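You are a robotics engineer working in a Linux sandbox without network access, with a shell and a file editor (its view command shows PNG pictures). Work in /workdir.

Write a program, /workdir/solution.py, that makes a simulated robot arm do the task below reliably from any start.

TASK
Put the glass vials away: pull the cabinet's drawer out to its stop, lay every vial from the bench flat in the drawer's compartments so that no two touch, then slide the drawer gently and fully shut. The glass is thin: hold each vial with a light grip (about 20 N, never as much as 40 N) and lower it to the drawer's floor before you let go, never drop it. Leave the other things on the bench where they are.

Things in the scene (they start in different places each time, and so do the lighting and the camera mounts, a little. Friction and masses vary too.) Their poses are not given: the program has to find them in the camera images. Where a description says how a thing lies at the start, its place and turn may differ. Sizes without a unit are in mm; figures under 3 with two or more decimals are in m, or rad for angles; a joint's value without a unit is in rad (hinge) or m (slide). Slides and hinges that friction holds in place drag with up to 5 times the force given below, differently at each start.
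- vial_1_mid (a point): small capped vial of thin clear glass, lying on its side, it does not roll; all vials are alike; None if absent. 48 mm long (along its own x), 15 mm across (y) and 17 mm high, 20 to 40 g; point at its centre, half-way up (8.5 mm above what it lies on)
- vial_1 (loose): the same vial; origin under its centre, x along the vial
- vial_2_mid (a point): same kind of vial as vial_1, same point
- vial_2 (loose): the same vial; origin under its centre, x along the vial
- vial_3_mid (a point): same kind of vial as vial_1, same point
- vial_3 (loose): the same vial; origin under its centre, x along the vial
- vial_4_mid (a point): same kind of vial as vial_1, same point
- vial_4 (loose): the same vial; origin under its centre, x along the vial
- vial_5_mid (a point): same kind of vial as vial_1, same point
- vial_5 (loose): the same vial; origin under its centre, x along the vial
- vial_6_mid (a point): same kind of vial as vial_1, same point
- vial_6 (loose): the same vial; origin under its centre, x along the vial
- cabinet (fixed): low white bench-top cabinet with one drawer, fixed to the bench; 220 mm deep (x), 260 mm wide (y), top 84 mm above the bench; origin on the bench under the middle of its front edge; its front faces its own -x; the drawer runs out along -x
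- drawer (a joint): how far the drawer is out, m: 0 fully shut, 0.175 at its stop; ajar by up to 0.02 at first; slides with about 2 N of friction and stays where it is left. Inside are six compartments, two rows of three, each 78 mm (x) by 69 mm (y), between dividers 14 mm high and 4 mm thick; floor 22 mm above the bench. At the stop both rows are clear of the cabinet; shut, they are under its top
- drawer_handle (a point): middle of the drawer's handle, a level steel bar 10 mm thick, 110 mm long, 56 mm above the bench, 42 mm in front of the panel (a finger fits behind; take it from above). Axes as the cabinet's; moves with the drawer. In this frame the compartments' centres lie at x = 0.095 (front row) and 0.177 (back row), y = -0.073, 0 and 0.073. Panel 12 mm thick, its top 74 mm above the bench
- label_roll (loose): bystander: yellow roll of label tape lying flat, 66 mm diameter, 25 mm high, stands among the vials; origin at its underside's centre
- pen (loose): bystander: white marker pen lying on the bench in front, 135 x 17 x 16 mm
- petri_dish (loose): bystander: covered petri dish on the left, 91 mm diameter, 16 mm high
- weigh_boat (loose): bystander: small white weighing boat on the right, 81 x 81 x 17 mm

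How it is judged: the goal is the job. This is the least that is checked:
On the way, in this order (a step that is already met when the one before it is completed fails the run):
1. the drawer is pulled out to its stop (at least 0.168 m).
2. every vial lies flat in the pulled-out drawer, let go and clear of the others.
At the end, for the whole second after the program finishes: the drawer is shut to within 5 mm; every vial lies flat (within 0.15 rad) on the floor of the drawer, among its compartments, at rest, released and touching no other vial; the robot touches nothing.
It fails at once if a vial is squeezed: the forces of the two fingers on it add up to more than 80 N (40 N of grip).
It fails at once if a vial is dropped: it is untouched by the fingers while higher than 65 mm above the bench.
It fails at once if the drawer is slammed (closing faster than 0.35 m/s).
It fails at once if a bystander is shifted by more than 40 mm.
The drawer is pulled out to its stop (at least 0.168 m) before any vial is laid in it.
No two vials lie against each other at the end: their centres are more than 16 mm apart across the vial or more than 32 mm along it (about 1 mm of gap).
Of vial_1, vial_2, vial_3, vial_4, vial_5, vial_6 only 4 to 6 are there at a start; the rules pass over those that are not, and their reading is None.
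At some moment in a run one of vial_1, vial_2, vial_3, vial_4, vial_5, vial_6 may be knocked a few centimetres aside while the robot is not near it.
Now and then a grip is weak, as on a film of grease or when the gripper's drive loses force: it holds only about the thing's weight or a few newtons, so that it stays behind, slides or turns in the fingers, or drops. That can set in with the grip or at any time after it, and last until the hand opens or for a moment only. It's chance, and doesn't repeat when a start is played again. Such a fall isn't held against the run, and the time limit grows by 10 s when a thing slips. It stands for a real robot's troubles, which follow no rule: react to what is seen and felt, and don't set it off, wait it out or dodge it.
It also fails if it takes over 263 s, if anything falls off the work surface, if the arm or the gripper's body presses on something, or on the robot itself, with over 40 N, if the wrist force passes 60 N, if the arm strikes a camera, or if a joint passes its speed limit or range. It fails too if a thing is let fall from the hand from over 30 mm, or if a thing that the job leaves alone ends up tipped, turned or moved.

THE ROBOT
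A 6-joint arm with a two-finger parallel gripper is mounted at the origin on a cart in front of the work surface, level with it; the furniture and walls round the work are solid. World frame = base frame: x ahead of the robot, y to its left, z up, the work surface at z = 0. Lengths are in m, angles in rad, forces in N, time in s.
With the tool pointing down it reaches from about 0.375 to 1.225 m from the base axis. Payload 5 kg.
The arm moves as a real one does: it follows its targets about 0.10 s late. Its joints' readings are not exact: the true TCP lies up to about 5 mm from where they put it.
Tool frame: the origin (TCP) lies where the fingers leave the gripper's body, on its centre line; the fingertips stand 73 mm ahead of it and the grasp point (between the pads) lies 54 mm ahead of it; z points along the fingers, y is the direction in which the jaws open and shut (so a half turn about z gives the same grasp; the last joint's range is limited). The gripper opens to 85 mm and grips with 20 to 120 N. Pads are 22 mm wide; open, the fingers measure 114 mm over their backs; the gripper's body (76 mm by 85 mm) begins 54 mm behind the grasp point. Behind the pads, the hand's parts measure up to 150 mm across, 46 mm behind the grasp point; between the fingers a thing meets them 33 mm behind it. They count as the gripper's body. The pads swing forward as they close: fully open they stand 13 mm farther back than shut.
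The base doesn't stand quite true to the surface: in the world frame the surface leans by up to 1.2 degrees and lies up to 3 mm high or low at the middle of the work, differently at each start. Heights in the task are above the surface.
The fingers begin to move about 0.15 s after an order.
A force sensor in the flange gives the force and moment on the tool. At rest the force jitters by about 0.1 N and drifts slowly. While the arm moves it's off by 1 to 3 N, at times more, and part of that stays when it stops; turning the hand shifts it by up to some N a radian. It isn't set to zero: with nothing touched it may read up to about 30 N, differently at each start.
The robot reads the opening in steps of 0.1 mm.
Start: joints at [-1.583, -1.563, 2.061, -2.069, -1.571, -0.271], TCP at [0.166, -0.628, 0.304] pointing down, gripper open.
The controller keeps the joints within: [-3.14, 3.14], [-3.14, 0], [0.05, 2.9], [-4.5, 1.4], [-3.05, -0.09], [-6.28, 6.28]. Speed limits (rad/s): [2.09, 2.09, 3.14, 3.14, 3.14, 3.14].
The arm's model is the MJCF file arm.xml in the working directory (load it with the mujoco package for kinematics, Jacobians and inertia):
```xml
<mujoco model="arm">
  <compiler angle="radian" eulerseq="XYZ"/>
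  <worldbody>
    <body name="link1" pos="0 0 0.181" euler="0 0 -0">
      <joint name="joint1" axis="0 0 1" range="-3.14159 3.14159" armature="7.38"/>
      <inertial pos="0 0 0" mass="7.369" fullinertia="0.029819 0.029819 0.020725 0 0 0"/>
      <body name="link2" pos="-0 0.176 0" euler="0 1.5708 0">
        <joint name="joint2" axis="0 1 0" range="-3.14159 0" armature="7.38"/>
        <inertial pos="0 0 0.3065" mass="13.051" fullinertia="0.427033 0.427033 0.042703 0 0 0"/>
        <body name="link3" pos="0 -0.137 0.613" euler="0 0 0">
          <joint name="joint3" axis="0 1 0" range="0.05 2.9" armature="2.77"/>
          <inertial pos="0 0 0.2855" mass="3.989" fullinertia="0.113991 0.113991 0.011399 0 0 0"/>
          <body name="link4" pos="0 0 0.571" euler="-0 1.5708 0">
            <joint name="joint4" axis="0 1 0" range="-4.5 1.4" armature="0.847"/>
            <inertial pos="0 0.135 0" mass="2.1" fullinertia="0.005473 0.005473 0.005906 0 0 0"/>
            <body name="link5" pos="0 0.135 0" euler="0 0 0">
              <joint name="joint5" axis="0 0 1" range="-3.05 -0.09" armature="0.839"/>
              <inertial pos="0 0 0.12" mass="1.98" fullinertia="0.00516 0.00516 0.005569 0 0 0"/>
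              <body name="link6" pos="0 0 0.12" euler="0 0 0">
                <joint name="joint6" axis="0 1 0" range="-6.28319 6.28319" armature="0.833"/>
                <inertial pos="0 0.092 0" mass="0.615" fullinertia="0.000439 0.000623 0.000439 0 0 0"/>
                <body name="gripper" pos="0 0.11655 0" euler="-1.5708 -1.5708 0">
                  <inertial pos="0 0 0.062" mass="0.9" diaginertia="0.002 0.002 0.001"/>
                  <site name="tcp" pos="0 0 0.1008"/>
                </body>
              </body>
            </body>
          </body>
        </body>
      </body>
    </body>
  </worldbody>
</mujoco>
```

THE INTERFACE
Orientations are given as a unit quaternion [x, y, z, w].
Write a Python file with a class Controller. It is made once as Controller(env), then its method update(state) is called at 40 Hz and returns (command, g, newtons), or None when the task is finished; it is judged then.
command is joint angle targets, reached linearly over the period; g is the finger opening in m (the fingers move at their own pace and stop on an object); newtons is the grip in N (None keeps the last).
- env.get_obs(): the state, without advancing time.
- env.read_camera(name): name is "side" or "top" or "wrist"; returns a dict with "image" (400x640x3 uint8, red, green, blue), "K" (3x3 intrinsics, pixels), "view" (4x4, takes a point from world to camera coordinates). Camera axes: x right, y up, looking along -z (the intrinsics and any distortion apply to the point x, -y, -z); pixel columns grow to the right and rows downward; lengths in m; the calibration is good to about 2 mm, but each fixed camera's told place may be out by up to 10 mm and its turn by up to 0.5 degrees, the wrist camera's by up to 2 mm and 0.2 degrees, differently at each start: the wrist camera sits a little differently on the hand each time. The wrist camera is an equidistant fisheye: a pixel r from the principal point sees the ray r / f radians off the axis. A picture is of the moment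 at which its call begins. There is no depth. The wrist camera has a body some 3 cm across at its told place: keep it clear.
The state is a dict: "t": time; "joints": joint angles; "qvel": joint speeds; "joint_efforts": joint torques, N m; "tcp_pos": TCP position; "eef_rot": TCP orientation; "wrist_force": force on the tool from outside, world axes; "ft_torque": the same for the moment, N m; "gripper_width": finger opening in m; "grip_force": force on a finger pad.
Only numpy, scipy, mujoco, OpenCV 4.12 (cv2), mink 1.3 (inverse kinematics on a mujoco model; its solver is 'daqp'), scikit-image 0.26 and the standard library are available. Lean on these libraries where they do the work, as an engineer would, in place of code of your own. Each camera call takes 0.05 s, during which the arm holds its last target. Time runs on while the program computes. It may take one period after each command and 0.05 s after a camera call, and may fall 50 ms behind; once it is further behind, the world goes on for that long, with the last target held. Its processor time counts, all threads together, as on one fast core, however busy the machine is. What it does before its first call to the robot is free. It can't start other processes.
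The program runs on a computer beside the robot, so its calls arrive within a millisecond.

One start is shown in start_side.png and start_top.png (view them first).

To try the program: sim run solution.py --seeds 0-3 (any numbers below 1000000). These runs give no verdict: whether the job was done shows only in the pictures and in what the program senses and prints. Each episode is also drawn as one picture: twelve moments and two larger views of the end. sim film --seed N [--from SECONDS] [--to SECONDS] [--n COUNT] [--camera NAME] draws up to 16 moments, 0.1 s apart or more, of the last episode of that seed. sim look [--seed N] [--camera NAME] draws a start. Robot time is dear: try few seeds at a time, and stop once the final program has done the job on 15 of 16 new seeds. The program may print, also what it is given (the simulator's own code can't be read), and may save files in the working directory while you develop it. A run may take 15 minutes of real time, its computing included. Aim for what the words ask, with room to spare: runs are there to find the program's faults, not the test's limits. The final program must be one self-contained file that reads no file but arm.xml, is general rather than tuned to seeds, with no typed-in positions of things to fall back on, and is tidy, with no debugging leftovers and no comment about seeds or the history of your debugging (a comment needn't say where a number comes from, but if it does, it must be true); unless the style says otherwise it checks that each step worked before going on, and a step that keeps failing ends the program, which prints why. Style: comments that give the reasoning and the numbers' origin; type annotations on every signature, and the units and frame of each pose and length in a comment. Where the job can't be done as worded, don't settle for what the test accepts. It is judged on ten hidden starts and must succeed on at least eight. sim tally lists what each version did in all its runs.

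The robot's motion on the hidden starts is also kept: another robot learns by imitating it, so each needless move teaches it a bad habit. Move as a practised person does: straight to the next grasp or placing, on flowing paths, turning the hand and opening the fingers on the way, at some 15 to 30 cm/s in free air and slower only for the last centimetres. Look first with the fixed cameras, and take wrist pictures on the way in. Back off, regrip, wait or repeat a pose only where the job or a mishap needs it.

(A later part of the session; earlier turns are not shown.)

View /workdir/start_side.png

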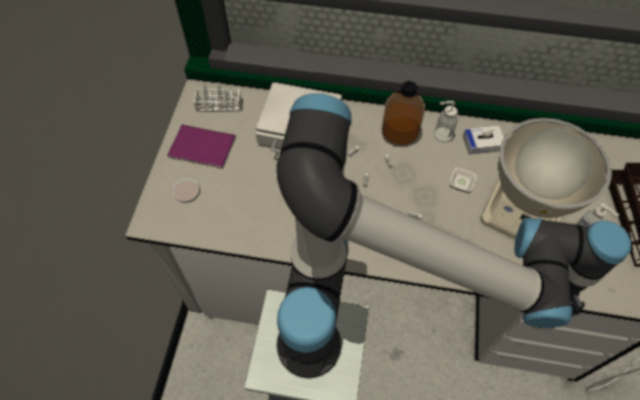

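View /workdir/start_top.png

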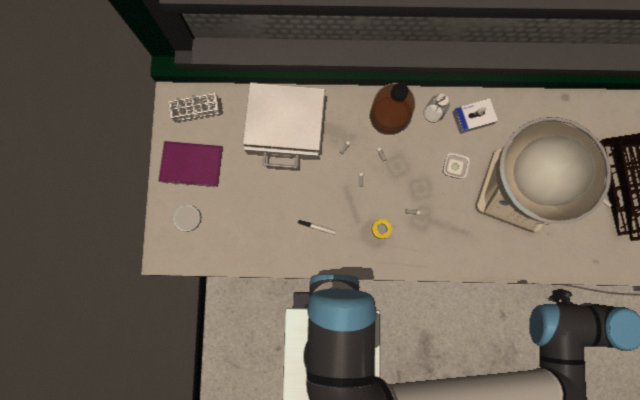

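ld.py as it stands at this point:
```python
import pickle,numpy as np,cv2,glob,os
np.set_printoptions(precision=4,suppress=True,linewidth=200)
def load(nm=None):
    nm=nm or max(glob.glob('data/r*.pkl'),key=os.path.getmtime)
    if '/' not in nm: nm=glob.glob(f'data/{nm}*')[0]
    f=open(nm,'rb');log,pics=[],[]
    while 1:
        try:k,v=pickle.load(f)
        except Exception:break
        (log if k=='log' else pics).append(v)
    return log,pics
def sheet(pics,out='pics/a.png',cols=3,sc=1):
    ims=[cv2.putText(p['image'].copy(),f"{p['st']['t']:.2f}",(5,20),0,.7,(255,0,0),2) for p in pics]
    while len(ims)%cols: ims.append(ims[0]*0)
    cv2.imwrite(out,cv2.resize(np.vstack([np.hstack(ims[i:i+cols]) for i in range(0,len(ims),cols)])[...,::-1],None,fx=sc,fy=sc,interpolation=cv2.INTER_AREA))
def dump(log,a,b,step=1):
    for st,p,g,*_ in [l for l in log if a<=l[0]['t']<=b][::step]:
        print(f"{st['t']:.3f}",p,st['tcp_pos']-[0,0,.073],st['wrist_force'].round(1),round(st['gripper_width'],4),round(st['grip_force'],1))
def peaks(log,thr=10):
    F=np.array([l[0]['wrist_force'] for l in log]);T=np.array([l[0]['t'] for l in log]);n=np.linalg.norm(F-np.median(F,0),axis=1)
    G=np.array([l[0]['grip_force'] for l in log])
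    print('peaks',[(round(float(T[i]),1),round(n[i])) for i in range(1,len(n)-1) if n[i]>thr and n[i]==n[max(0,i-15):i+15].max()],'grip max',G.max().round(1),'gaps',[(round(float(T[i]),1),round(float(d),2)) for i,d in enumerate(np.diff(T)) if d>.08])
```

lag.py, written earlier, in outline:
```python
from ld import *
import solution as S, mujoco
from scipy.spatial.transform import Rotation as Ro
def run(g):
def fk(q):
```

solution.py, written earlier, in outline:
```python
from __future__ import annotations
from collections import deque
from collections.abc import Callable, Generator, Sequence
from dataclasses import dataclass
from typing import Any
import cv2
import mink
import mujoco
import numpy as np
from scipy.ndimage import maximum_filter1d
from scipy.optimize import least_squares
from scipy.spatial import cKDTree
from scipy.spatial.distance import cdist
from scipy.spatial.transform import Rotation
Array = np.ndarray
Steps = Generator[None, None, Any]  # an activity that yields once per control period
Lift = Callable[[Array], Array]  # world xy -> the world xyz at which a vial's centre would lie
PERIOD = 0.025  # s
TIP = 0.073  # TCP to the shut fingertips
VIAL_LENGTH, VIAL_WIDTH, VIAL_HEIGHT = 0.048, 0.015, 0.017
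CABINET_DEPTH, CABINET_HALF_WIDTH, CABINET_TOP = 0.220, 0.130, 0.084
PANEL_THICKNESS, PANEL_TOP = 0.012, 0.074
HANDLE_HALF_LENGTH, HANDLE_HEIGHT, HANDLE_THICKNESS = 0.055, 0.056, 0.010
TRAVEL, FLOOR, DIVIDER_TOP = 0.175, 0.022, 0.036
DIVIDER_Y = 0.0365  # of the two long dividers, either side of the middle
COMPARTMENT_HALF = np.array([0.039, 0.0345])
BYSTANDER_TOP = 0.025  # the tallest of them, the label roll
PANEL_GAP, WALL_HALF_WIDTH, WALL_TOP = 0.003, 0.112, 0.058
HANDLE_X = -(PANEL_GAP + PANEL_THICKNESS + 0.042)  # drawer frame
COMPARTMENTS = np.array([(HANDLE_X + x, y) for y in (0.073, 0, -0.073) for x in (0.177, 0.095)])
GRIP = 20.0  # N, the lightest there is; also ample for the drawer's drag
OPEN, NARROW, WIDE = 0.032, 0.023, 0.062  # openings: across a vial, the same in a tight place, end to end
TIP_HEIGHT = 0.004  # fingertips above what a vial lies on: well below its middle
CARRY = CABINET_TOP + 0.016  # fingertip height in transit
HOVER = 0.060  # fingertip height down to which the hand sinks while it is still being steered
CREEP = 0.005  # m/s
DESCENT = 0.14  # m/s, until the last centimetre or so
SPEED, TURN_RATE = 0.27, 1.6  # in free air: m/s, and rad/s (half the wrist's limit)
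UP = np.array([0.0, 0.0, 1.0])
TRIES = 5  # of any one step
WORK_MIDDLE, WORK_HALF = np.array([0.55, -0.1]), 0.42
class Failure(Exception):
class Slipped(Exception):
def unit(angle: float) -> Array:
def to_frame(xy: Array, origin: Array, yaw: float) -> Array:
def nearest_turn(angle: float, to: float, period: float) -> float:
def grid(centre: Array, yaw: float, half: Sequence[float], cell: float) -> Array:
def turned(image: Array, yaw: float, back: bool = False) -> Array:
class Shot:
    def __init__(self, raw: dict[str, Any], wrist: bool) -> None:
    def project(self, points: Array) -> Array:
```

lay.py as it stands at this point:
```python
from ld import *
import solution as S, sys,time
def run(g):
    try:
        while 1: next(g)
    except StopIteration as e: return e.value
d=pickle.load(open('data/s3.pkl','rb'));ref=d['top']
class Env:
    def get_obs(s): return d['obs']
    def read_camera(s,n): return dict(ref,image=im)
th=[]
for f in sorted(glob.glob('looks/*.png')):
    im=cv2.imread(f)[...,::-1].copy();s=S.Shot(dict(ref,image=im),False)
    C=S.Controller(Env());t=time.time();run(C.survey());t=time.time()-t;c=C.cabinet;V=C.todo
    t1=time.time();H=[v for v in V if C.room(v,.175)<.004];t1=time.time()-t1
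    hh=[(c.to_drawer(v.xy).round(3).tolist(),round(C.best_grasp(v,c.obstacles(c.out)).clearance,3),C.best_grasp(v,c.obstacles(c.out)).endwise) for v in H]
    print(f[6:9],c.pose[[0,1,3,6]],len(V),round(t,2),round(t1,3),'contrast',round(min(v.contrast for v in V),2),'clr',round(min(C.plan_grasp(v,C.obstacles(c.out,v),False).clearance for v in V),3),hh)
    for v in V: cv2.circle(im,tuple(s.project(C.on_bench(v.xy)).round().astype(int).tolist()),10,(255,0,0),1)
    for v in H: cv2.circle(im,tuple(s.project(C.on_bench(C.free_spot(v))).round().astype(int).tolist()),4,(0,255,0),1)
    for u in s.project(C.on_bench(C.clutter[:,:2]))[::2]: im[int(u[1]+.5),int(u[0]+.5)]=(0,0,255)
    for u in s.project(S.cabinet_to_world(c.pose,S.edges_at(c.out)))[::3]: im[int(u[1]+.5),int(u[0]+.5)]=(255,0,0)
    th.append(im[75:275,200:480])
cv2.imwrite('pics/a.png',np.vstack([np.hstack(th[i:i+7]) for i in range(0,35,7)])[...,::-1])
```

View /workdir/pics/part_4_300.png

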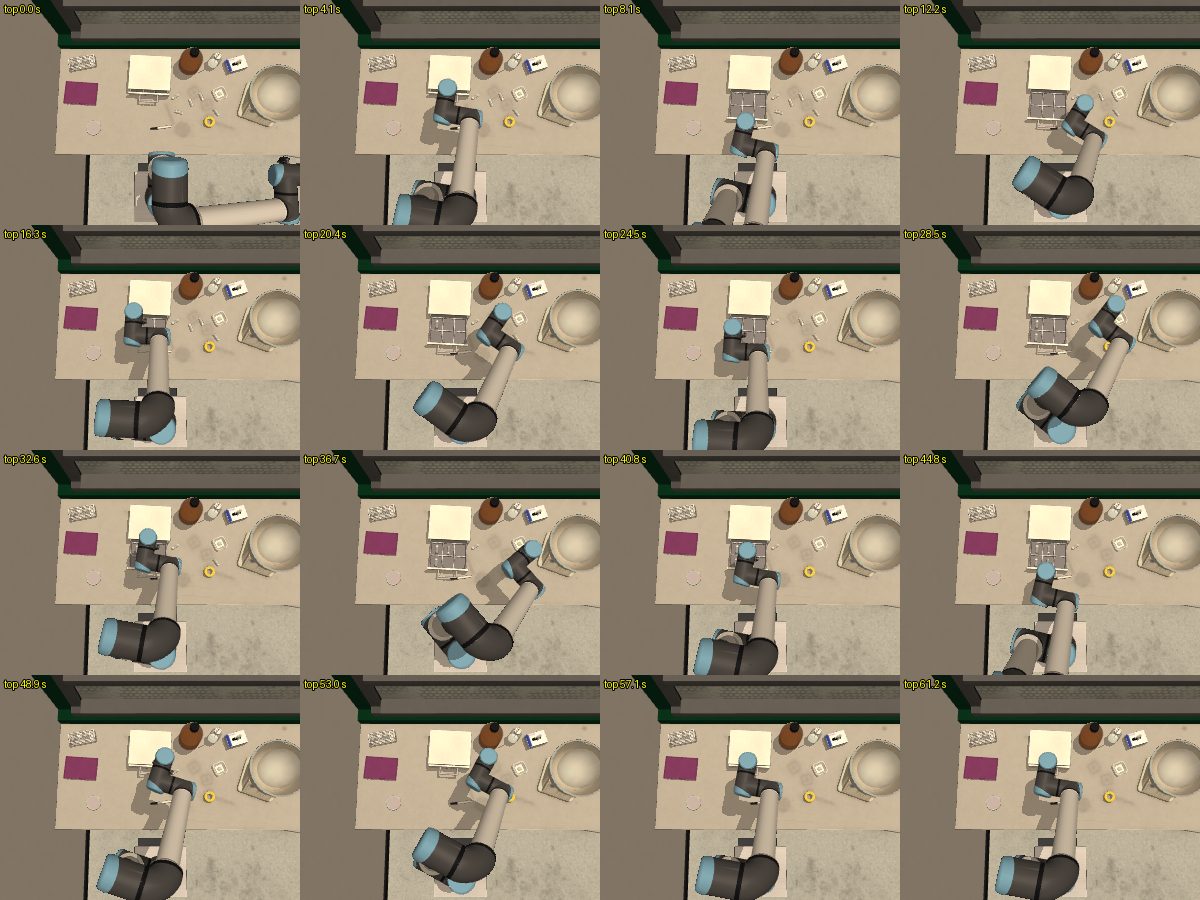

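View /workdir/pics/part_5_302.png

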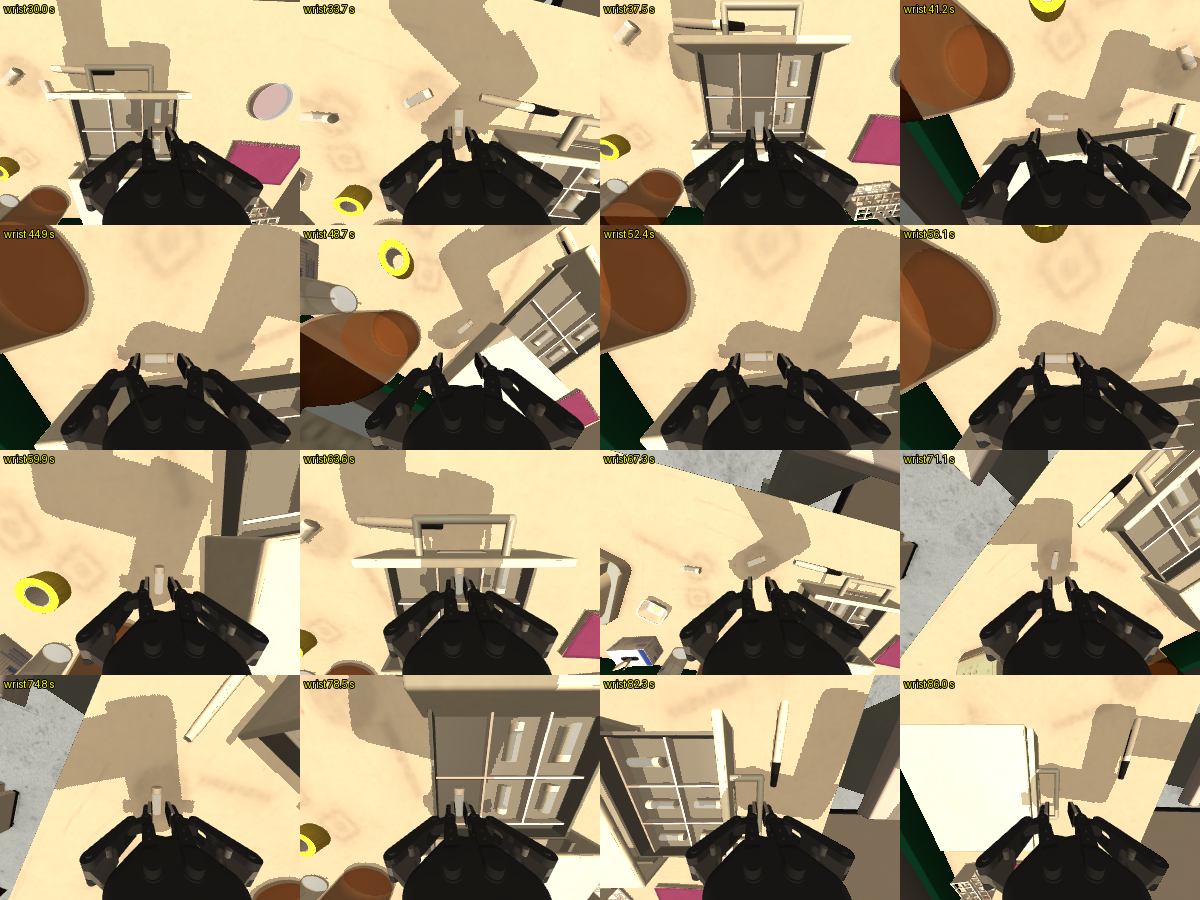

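```bash
cd /workdir && sim film --seed 302 --n 16 --camera wrist --from 65.5 --to 75; sim look --seed 400 --camera top; ls -t pics | head -3; ls looks | head -2; history | tail -1; cat cap.py | head -20
```

View /workdir/pics/part_6_302.png

```text
picture: /workdir/pics/part_6_302.png
picture: /workdir/pics/look_46.png
look_46.png
part_6_302.png
part_5_302.png
100.png
101.png
from ld import *
import solution as S
def run(g):
    try:
        while 1: next(g)
    except StopIteration as e: return e.value
ims=[]
for nm in ('r24915_326','r24915_325','r24737'):
    log,pics=load(nm)
    for p in pics:
        if p['name']!='wrist':continue
        t=p['st']['t'];nx=[l for l in log if t<l[0]['t']<t+4.5 and l[0]['grip_force']>20 and l[0]['gripper_width']>.013]
        if not nx or np.linalg.norm(nx[0][0]['tcp_pos'][:2]-p['st']['tcp_pos'][:2])>.03: continue
        c=nx[0][0]['tcp_pos'];lift=lambda xy:np.concatenate([xy,0*xy[...,:1]+c[2]-.073+.0045],-1)
        s=S.Shot(p,True);v=run(S.find_on_bench(s,c[:2],.06,lift))
        if v: v=v[0];im=s.sample(p['image'],lift(S.grid(v.xy,v.yaw,(.036,.018),.0004)))[0];im[[30,150],::3]=(255,0,0);ims.append(im)
cv2.imwrite('pics/a.png',np.hstack(ims)[...,::-1])
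```

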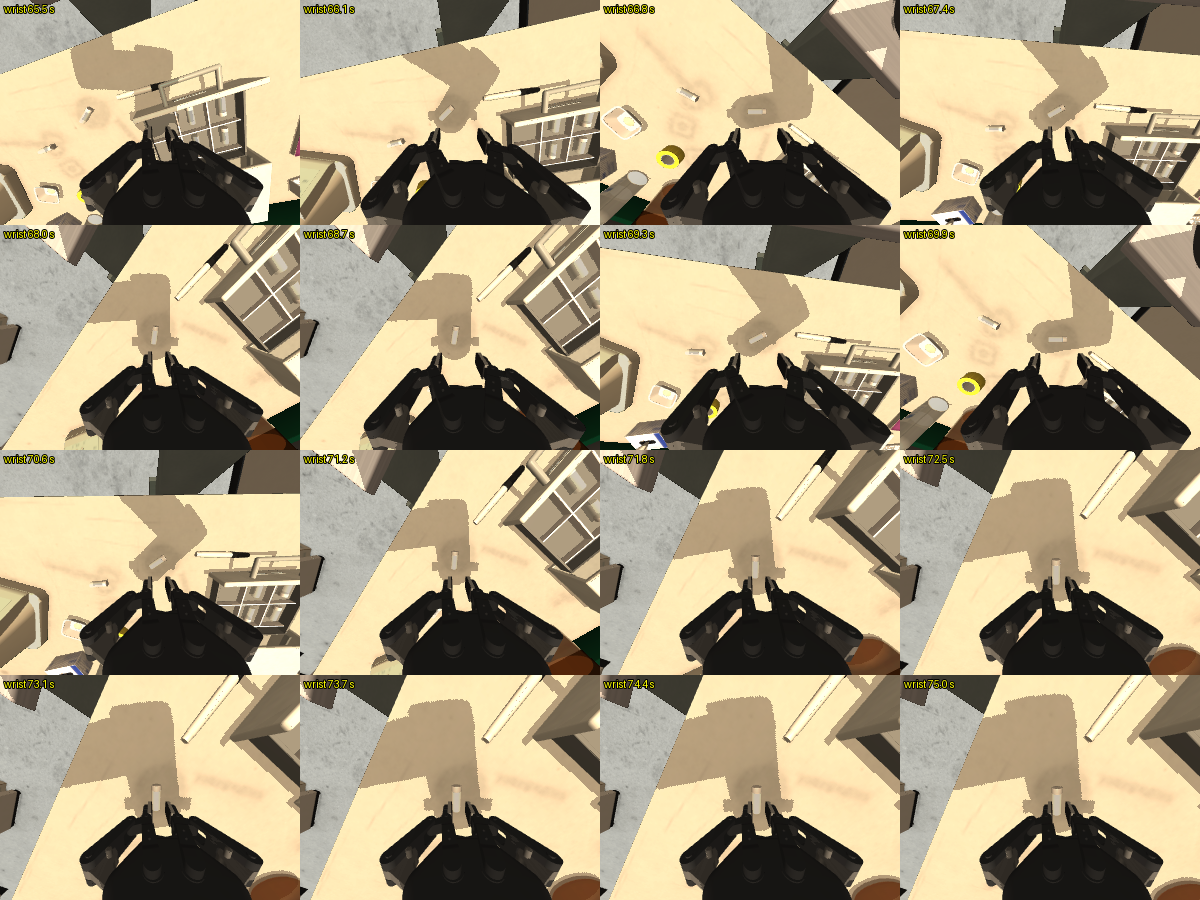

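View /workdir/pics/film_31_302.png

```bash
cd /workdir && mkdir -p looks2 && for s in 300 301 302 303 $(seq 400 465); do f=$(sim look --seed $s --camera top | grep -o '/workdir.*png'); mv $f looks2/$s.png; done; ls looks2 | wc -l; python -c "
import cv2;print(cv2.imread('looks2/302.png').shape)
cv2.imwrite('pics/b.png',cv2.resize(cv2.imread('looks2/302.png')[75:275,200:480],None,fx=5,fy=5,interpolation=cv2.INTER_CUBIC))"
```

View /workdir/pics/b.png

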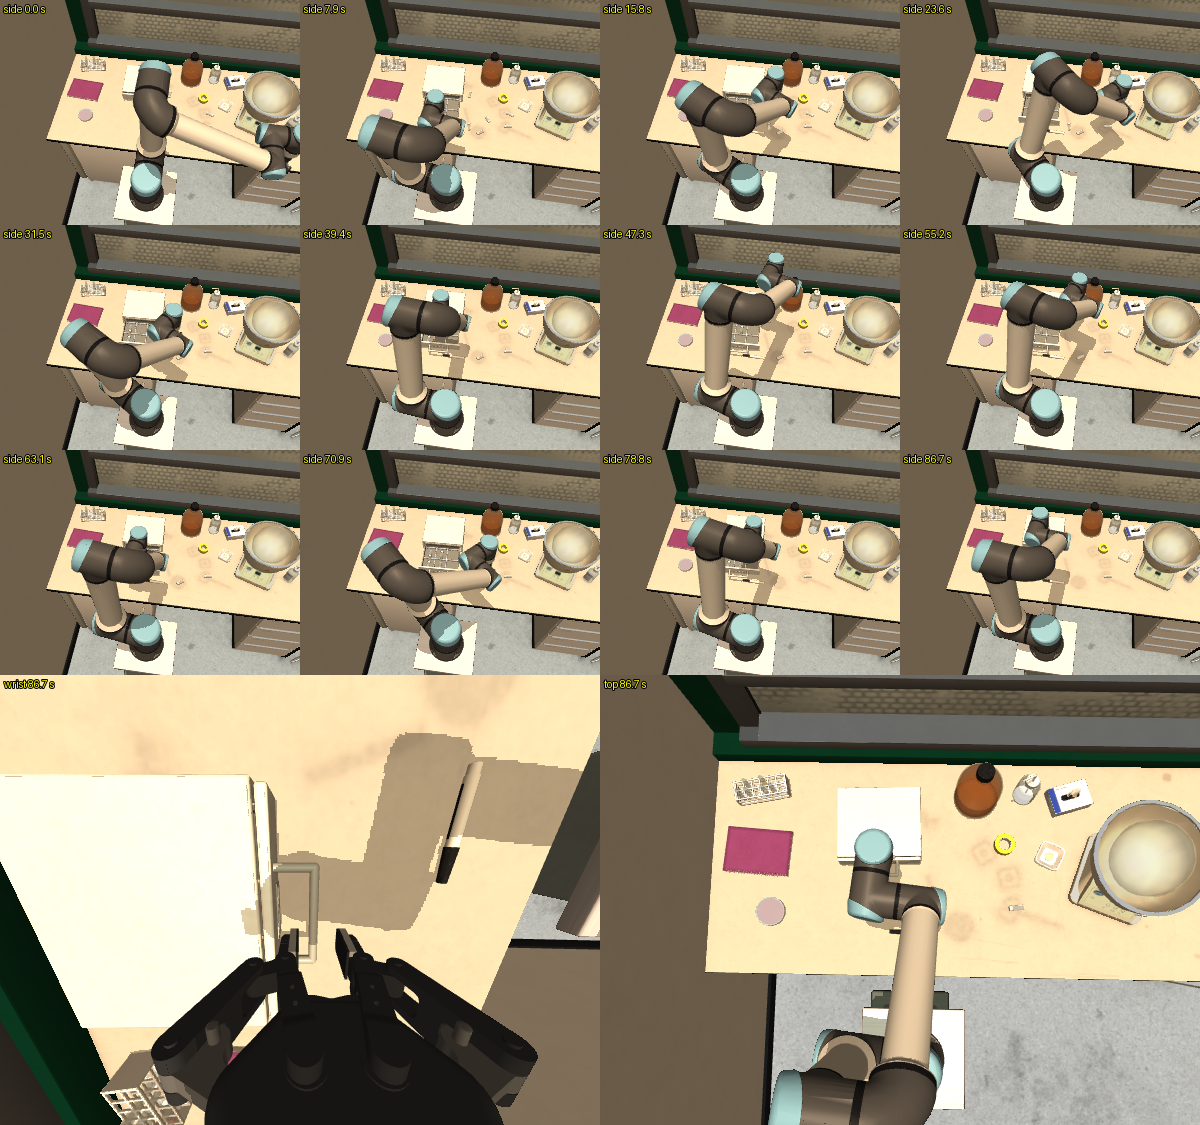

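```text
70
(400, 640, 3)
```

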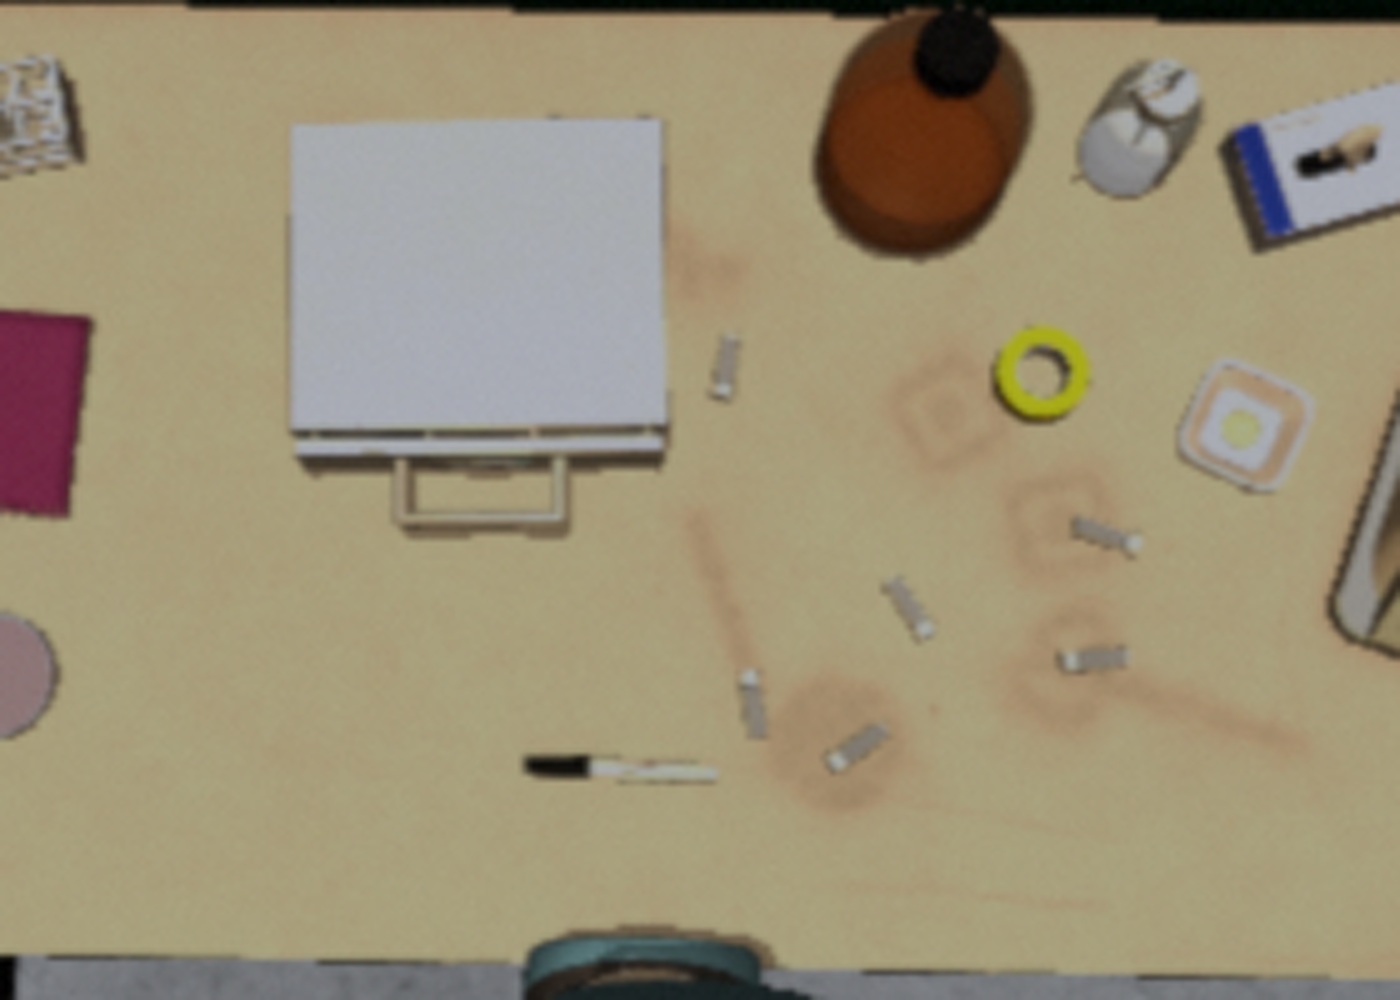

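```bash
cd /workdir && cat > lay2.py <<'EOF'
from ld import *
import solution as S, sys,time
def run(g):
    try:
        while 1: next(g)
    except StopIteration as e: return e.value
d=pickle.load(open('data/s3.pkl','rb'));ref=d['top']
class Env:
    def get_obs(s): return d['obs']
    def read_camera(s,n): return dict(ref,image=im)
th=[];counts={}
for f in sorted(glob.glob(sys.argv[1])):
    im=cv2.imread(f)[...,::-1].copy();s=S.Shot(dict(ref,image=im),False)
    C=S.Controller(Env());run(C.survey());c=C.cabinet;V=C.todo;counts[f[-7:-4]]=len(V)
    H=[v for v in V if C.room(v,.175)<.004]
    hh=[(c.to_drawer(v.xy).round(3).tolist(),round(S.nearest_turn(v.yaw-c.yaw,0,np.pi),2),round(C.best_grasp(v,c.obstacles(c.out)).clearance,3),C.best_grasp(v,c.obstacles(c.out)).endwise) for v in H]
    clr=min(C.best_grasp(v,C.obstacles(c.out,v)).clearance for v in V)
    if hh or clr<.003: print(f[-7:-4],len(V),'contrast',round(min(v.contrast for v in V),2),'clr',round(clr,3),hh)
    for u in s.project(C.on_bench(C.clutter[:,:2]))[::2]: im[int(u[1]+.5),int(u[0]+.5)]=(0,0,255)
    for v in V: cv2.circle(im,tuple(s.project(C.on_bench(v.xy)).round().astype(int).tolist()),10,(255,0,0),1)
    th.append(cv2.putText(cv2.resize(im[105:265,280:470],None,fx=1.65,fy=1.65,interpolation=cv2.INTER_CUBIC),f[-7:-4],(3,14),0,.5,(255,255,0),1))
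while len(th)%24: th.append(th[0]*0)
for k in range(0,len(th),24): cv2.imwrite(f'pics/m{k//24}.png',np.vstack([np.hstack(th[i:i+6]) for i in range(k,k+24,6)])[...,::-1])
print(counts)
EOF
python lay2.py 'looks2/*.png'
```

View /workdir/pics/m0.png

View /workdir/pics/m1.png

View /workdir/pics/m2.png

```text
300 5 contrast 0.06 clr 0.0 [([-0.008, -0.166], -0.94, 0.0, True)]
302 5 contrast 0.14 clr -0.008 [([-0.177, -0.188], 0.14, 0.05, False), ([0.062, -0.172], -0.14, 0.003, True)]
400 5 contrast 0.05 clr 0.011 [([-0.207, -0.083], -1.13, 0.05, False)]
414 6 contrast 0.13 clr -0.008 [([-0.107, -0.144], -0.48, 0.039, False)]
415 4 contrast 0.04 clr 0.013 [([0.075, -0.19], -0.04, 0.02, True)]
425 6 contrast 0.05 clr 0.013 [([-0.076, -0.117], 0.66, 0.02, False)]
429 6 contrast 0.1 clr 0.022 [([-0.163, -0.077], -0.44, 0.05, False), ([-0.104, -0.131], -0.66, 0.032, False)]
436 4 contrast 0.13 clr 0.033 [([-0.135, -0.114], -1.51, 0.035, False)]
460 6 contrast 0.1 clr 0.003 [([-0.097, -0.116], -0.95, 0.012, False)]
{'300': 5, '301': 6, '302': 5, '303': 6, '400': 5, '401': 4, '402': 6, '403': 5, '404': 6, '405': 4, '406': 6, '407': 5, '408': 4, '409': 5, '410': 4, '411': 5, '412': 4, '413': 5, '414': 6, '415': 4, '416': 4, '417': 4, '418': 5, '419': 5, '420': 5, '421': 6, '422': 5, '423': 4, '424': 6, '425': 6, '426': 6, '427': 5, '428': 6, '429': 6, '430': 4, '431': 4, '432': 6, '433': 4, '434': 5, '435': 6, '436': 4, '437': 4, '438': 6, '439': 6, '440': 5, '441': 4, '442': 5, '443': 5, '444': 5, '445': 5, '446': 5, '447': 4, '448': 4, '449': 4, '450': 5, '451': 6, '452': 5, '453': 5, '454': 5, '455': 6, '456': 4, '457': 6, '458': 4, '459': 4, '460': 6, '461': 4, '462': 6, '463': 4, '464': 4, '465': 4}
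```

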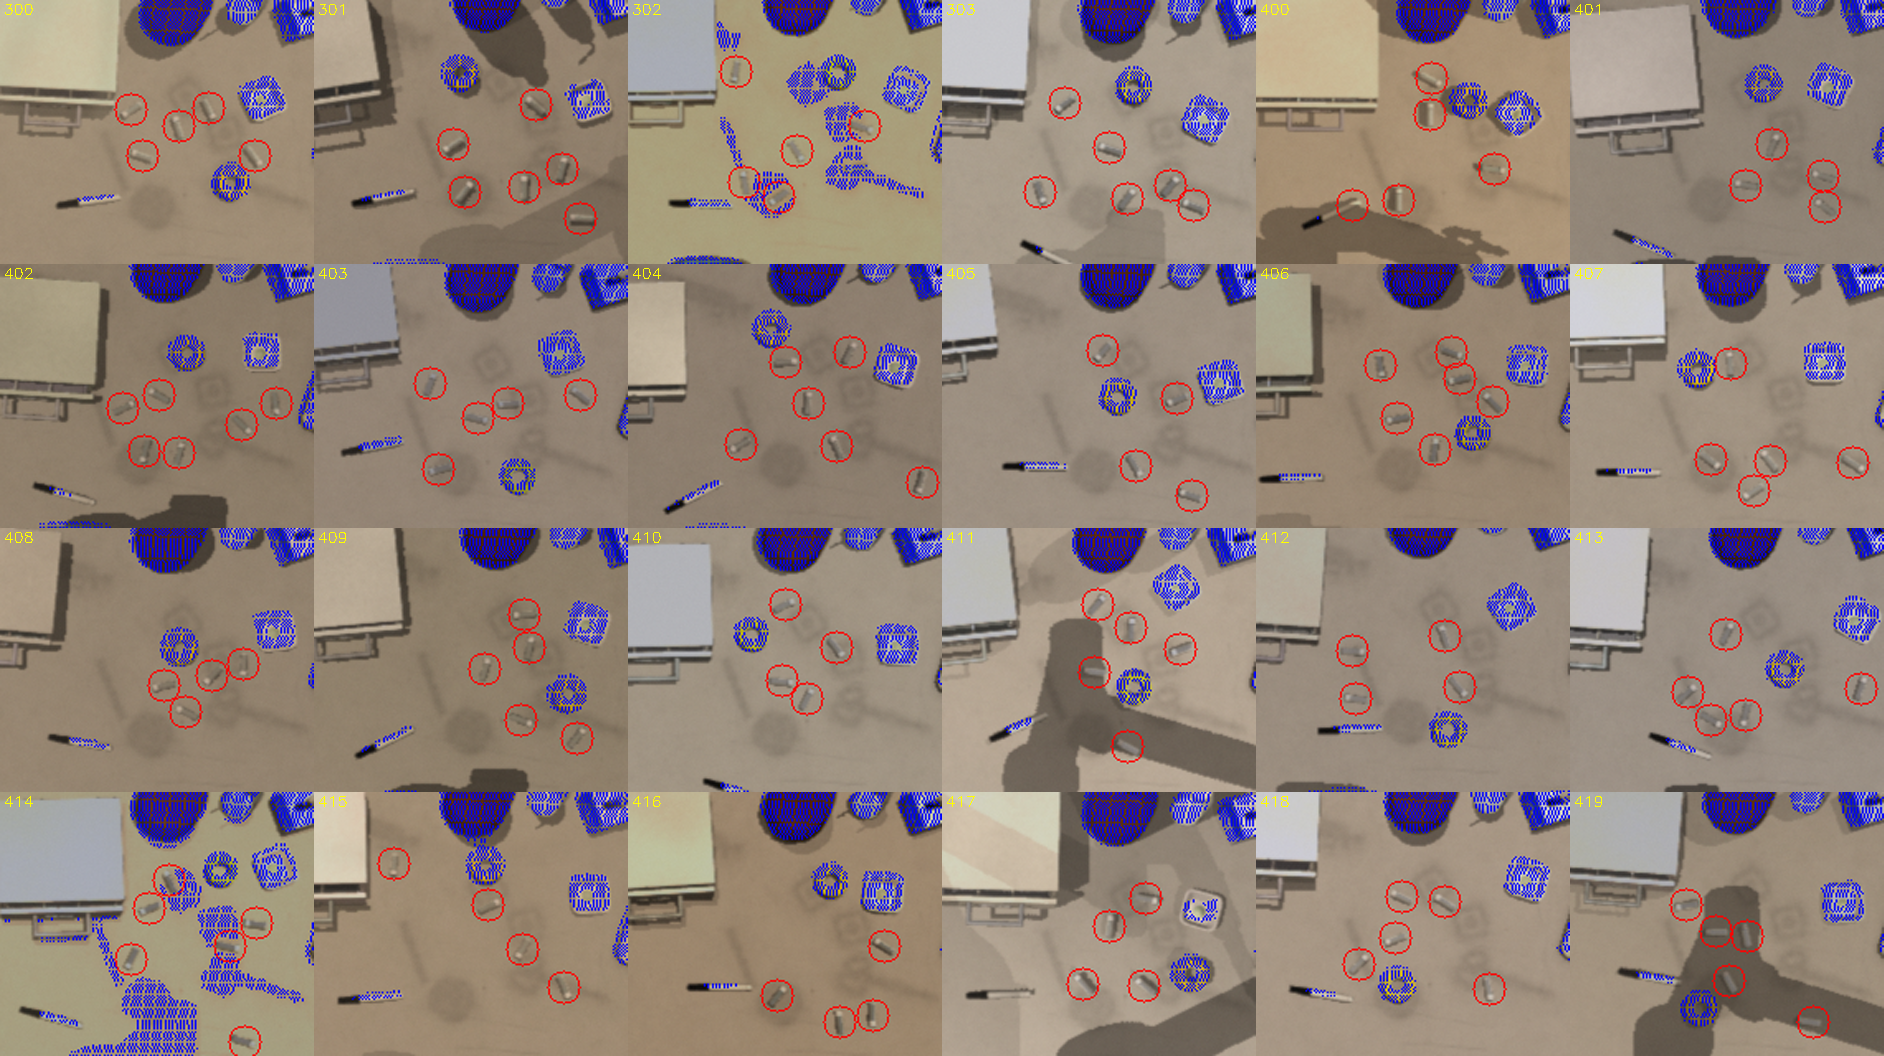

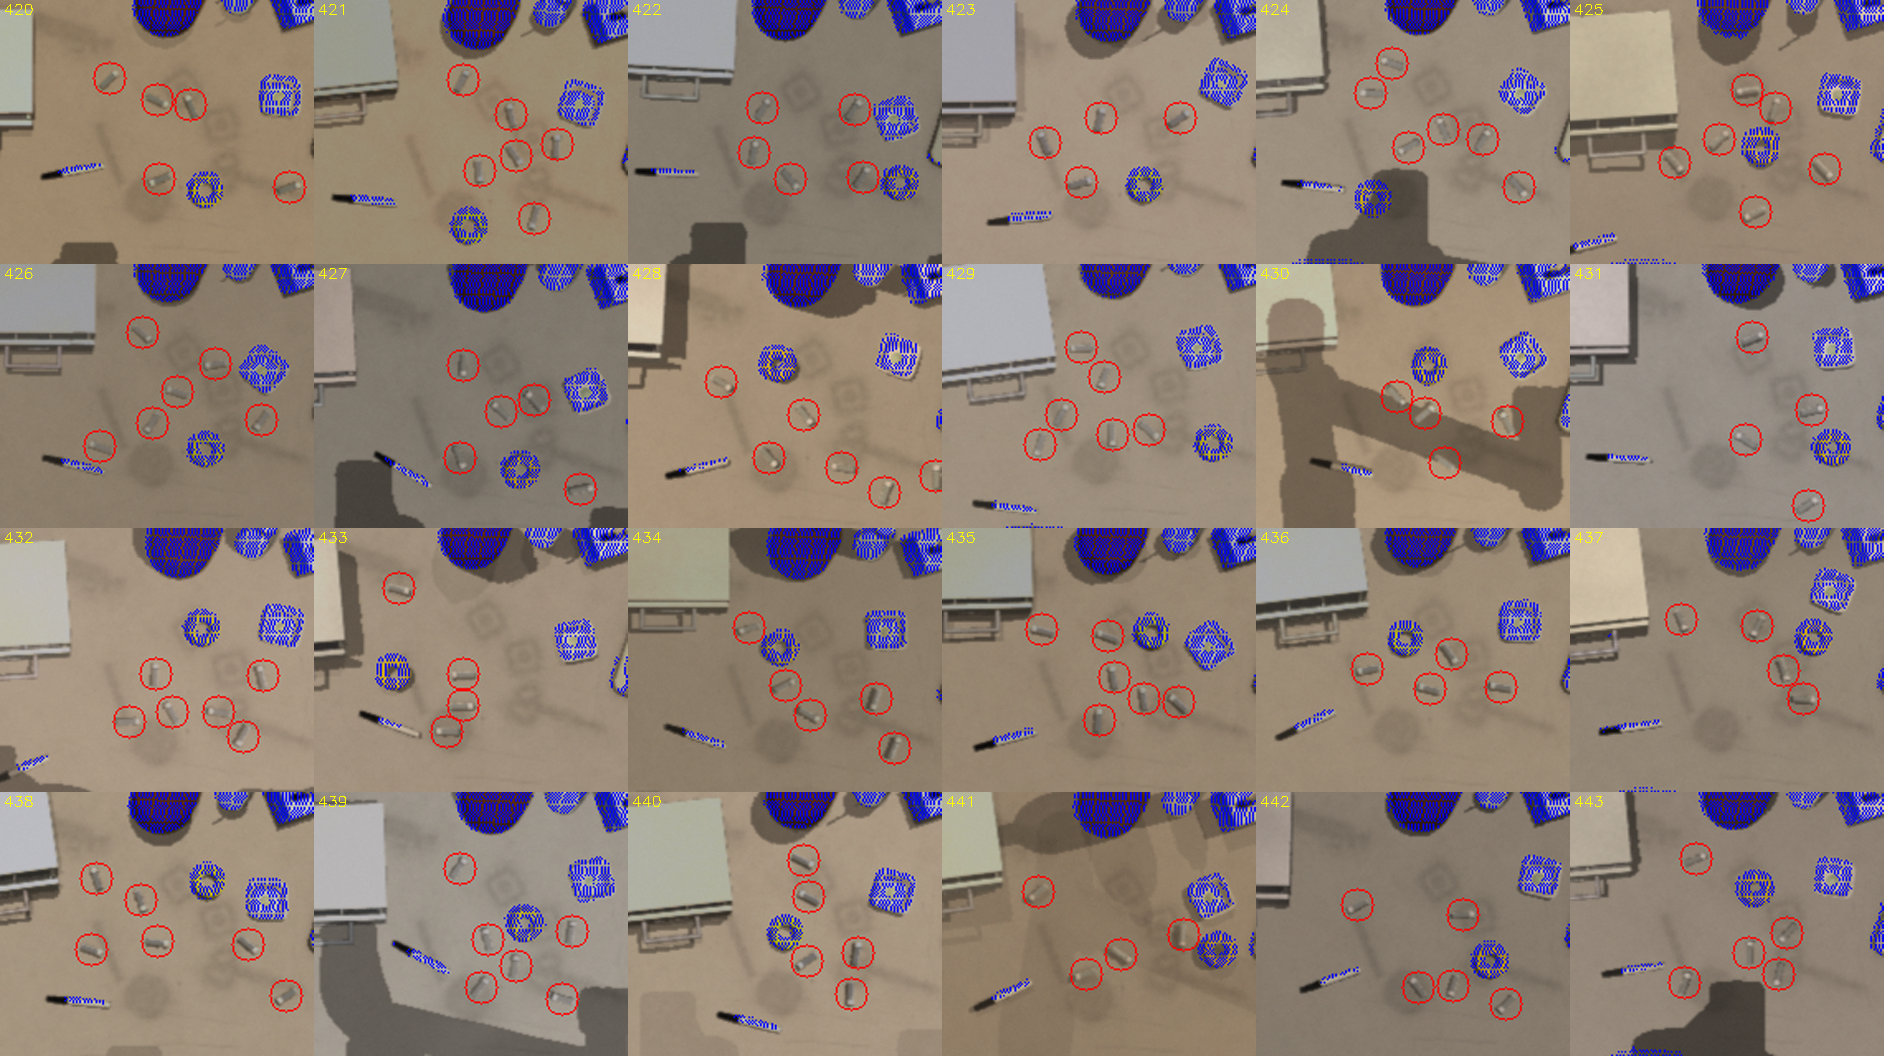

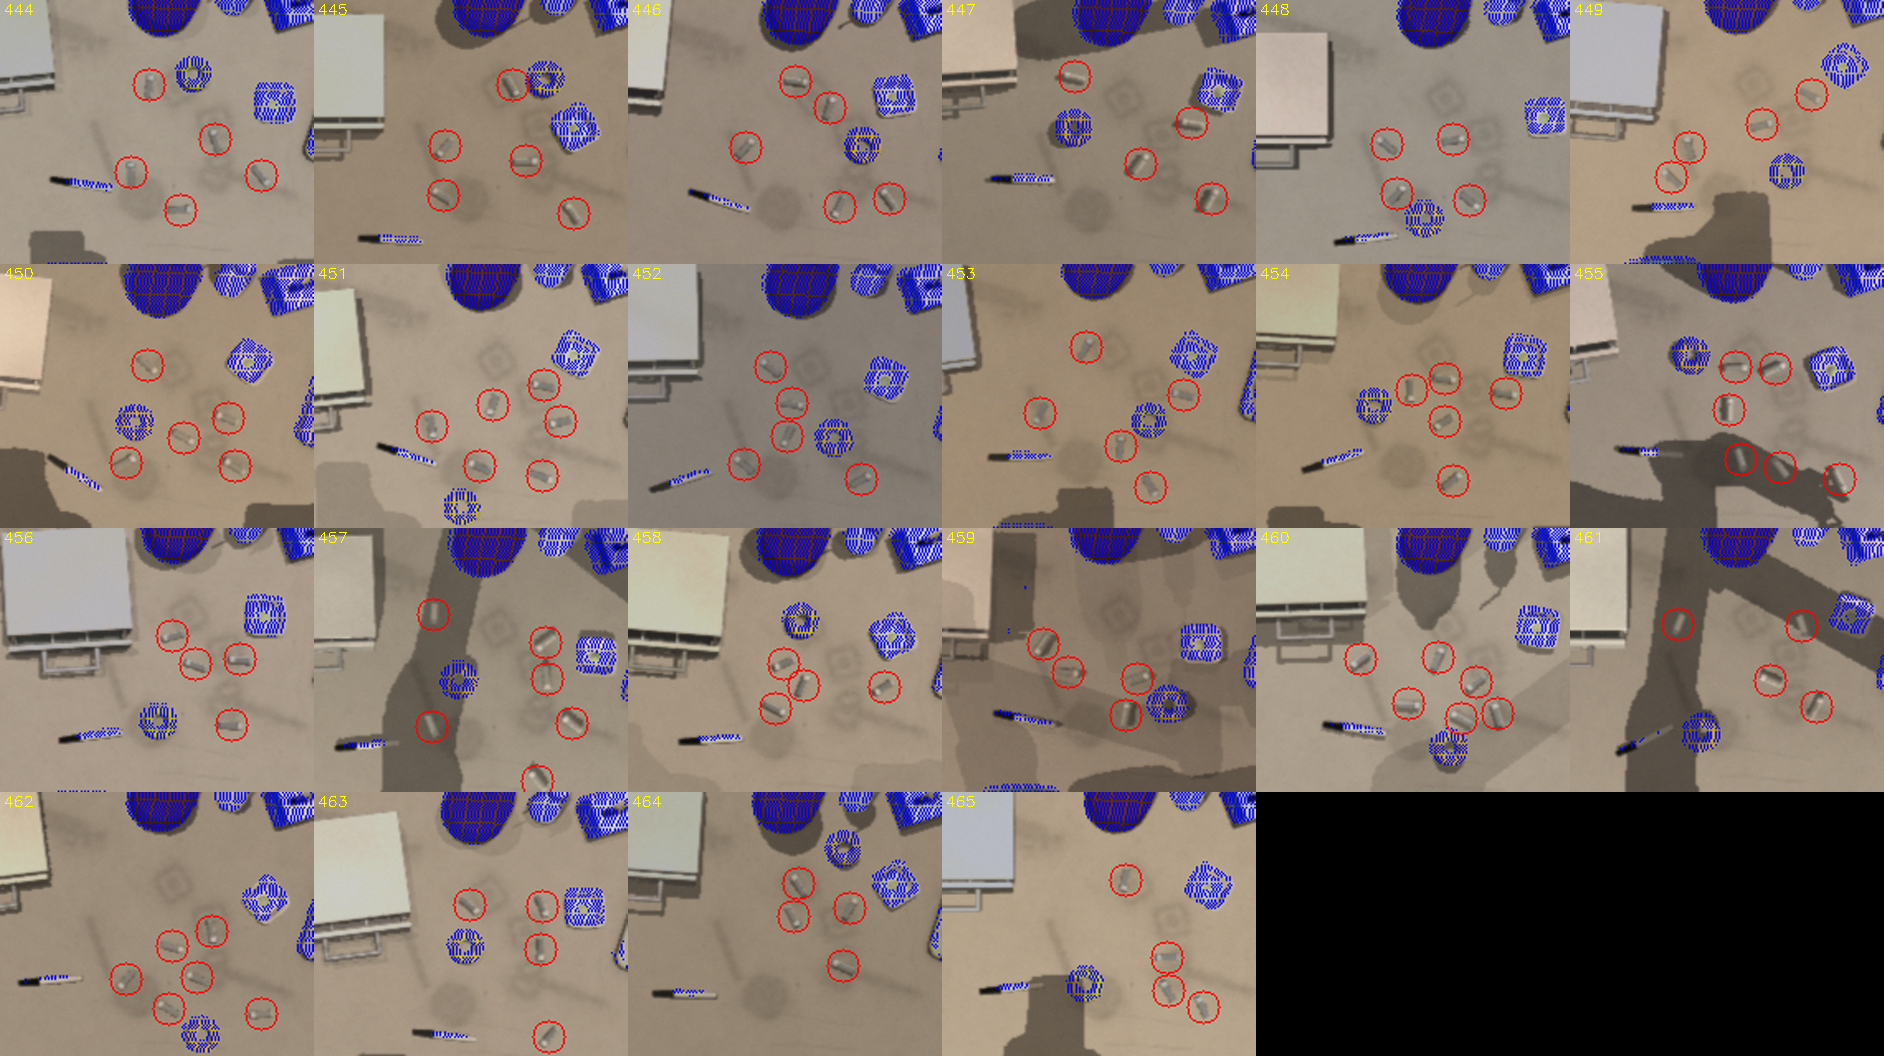

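```bash
cd /workdir && cat > pen.py <<'EOF'
from ld import *
import solution as S, sys
from lag import run
d=pickle.load(open('data/s3.pkl','rb'));ref=d['top']
class Env:
    def get_obs(s): return d['obs']
    def read_camera(s,n): return dict(ref,image=im)
rows=[]
for f in sorted(glob.glob('looks*/*.png')):
    im=cv2.imread(f)[...,::-1].copy();s=S.Shot(dict(ref,image=im),False)
    C=S.Controller(Env());run(C.survey())
    if f[-7:-4] in('302','414','400'):
        t,b=s.sample(s.tint,C.on_bench(S.grid(np.array([.55,-.15]),0,(.17,.17),.004)));print(f,np.percentile(t-np.median(t),[.2,1,2,5,10,25,75,95,99]))
    for v in C.todo:
        g=C.on_bench(S.grid(v.xy,v.yaw,(.06,.018),.002));out=[]
        for L in (s.tint,s.shade):
            t,b=s.sample(L,g);r=t[:,7:12].mean(1)-np.maximum(t[:,:3].mean(1),t[:,-3:].mean(1))
            r2=t[:,7:12].mean(1)-(t[:,:3].mean(1)+t[:,-3:].mean(1))/2
            out.append(max(min(r[:6].mean(),r[6:11].mean(),r[11:16].mean()),min(r[-6:].mean(),r[-11:-6].mean(),r[-16:-11].mean())))
        rows.append((f[-7:-4],round(v.contrast,3),*np.round(out,3)))
print(len(rows));print(sorted(rows,key=lambda r:-r[2])[:6]);print(sorted(rows,key=lambda r:-r[3])[:6])
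EOF
python pen.py | sed 's/np.float32//g'
```

```text
looks2/302.png [-1.3263 -0.9618 -0.2892 -0.0805 -0.0757 -0.0496  0.0151  0.0587  0.3008]
looks2/400.png [-1.5822 -1.2415 -0.6756 -0.0204 -0.0127 -0.0055  0.0043  0.081   0.0981]
looks2/414.png [-0.963  -0.8082 -0.4148 -0.0838 -0.0783 -0.0533  0.0193  0.3498  0.3607]
543
[('400', 0.052, (0.029), (0.175)), ('414', 0.199, (0.009), (-0.007)), ('414', 0.202, (0.005), (0.002)), ('302', 0.138, (0.004), (0.005)), ('405', 0.093, (0.004), (0.004)), ('441', 0.093, (0.004), (-0.031))]
[('400', 0.052, (0.029), (0.175)), ('431', 0.043, (0.001), (0.03)), ('136', 0.111, (0.001), (0.015)), ('120', 0.117, (0.003), (0.01)), ('418', 0.102, (-0.004), (0.01)), ('302', 0.138, (0.004), (0.005))]
```

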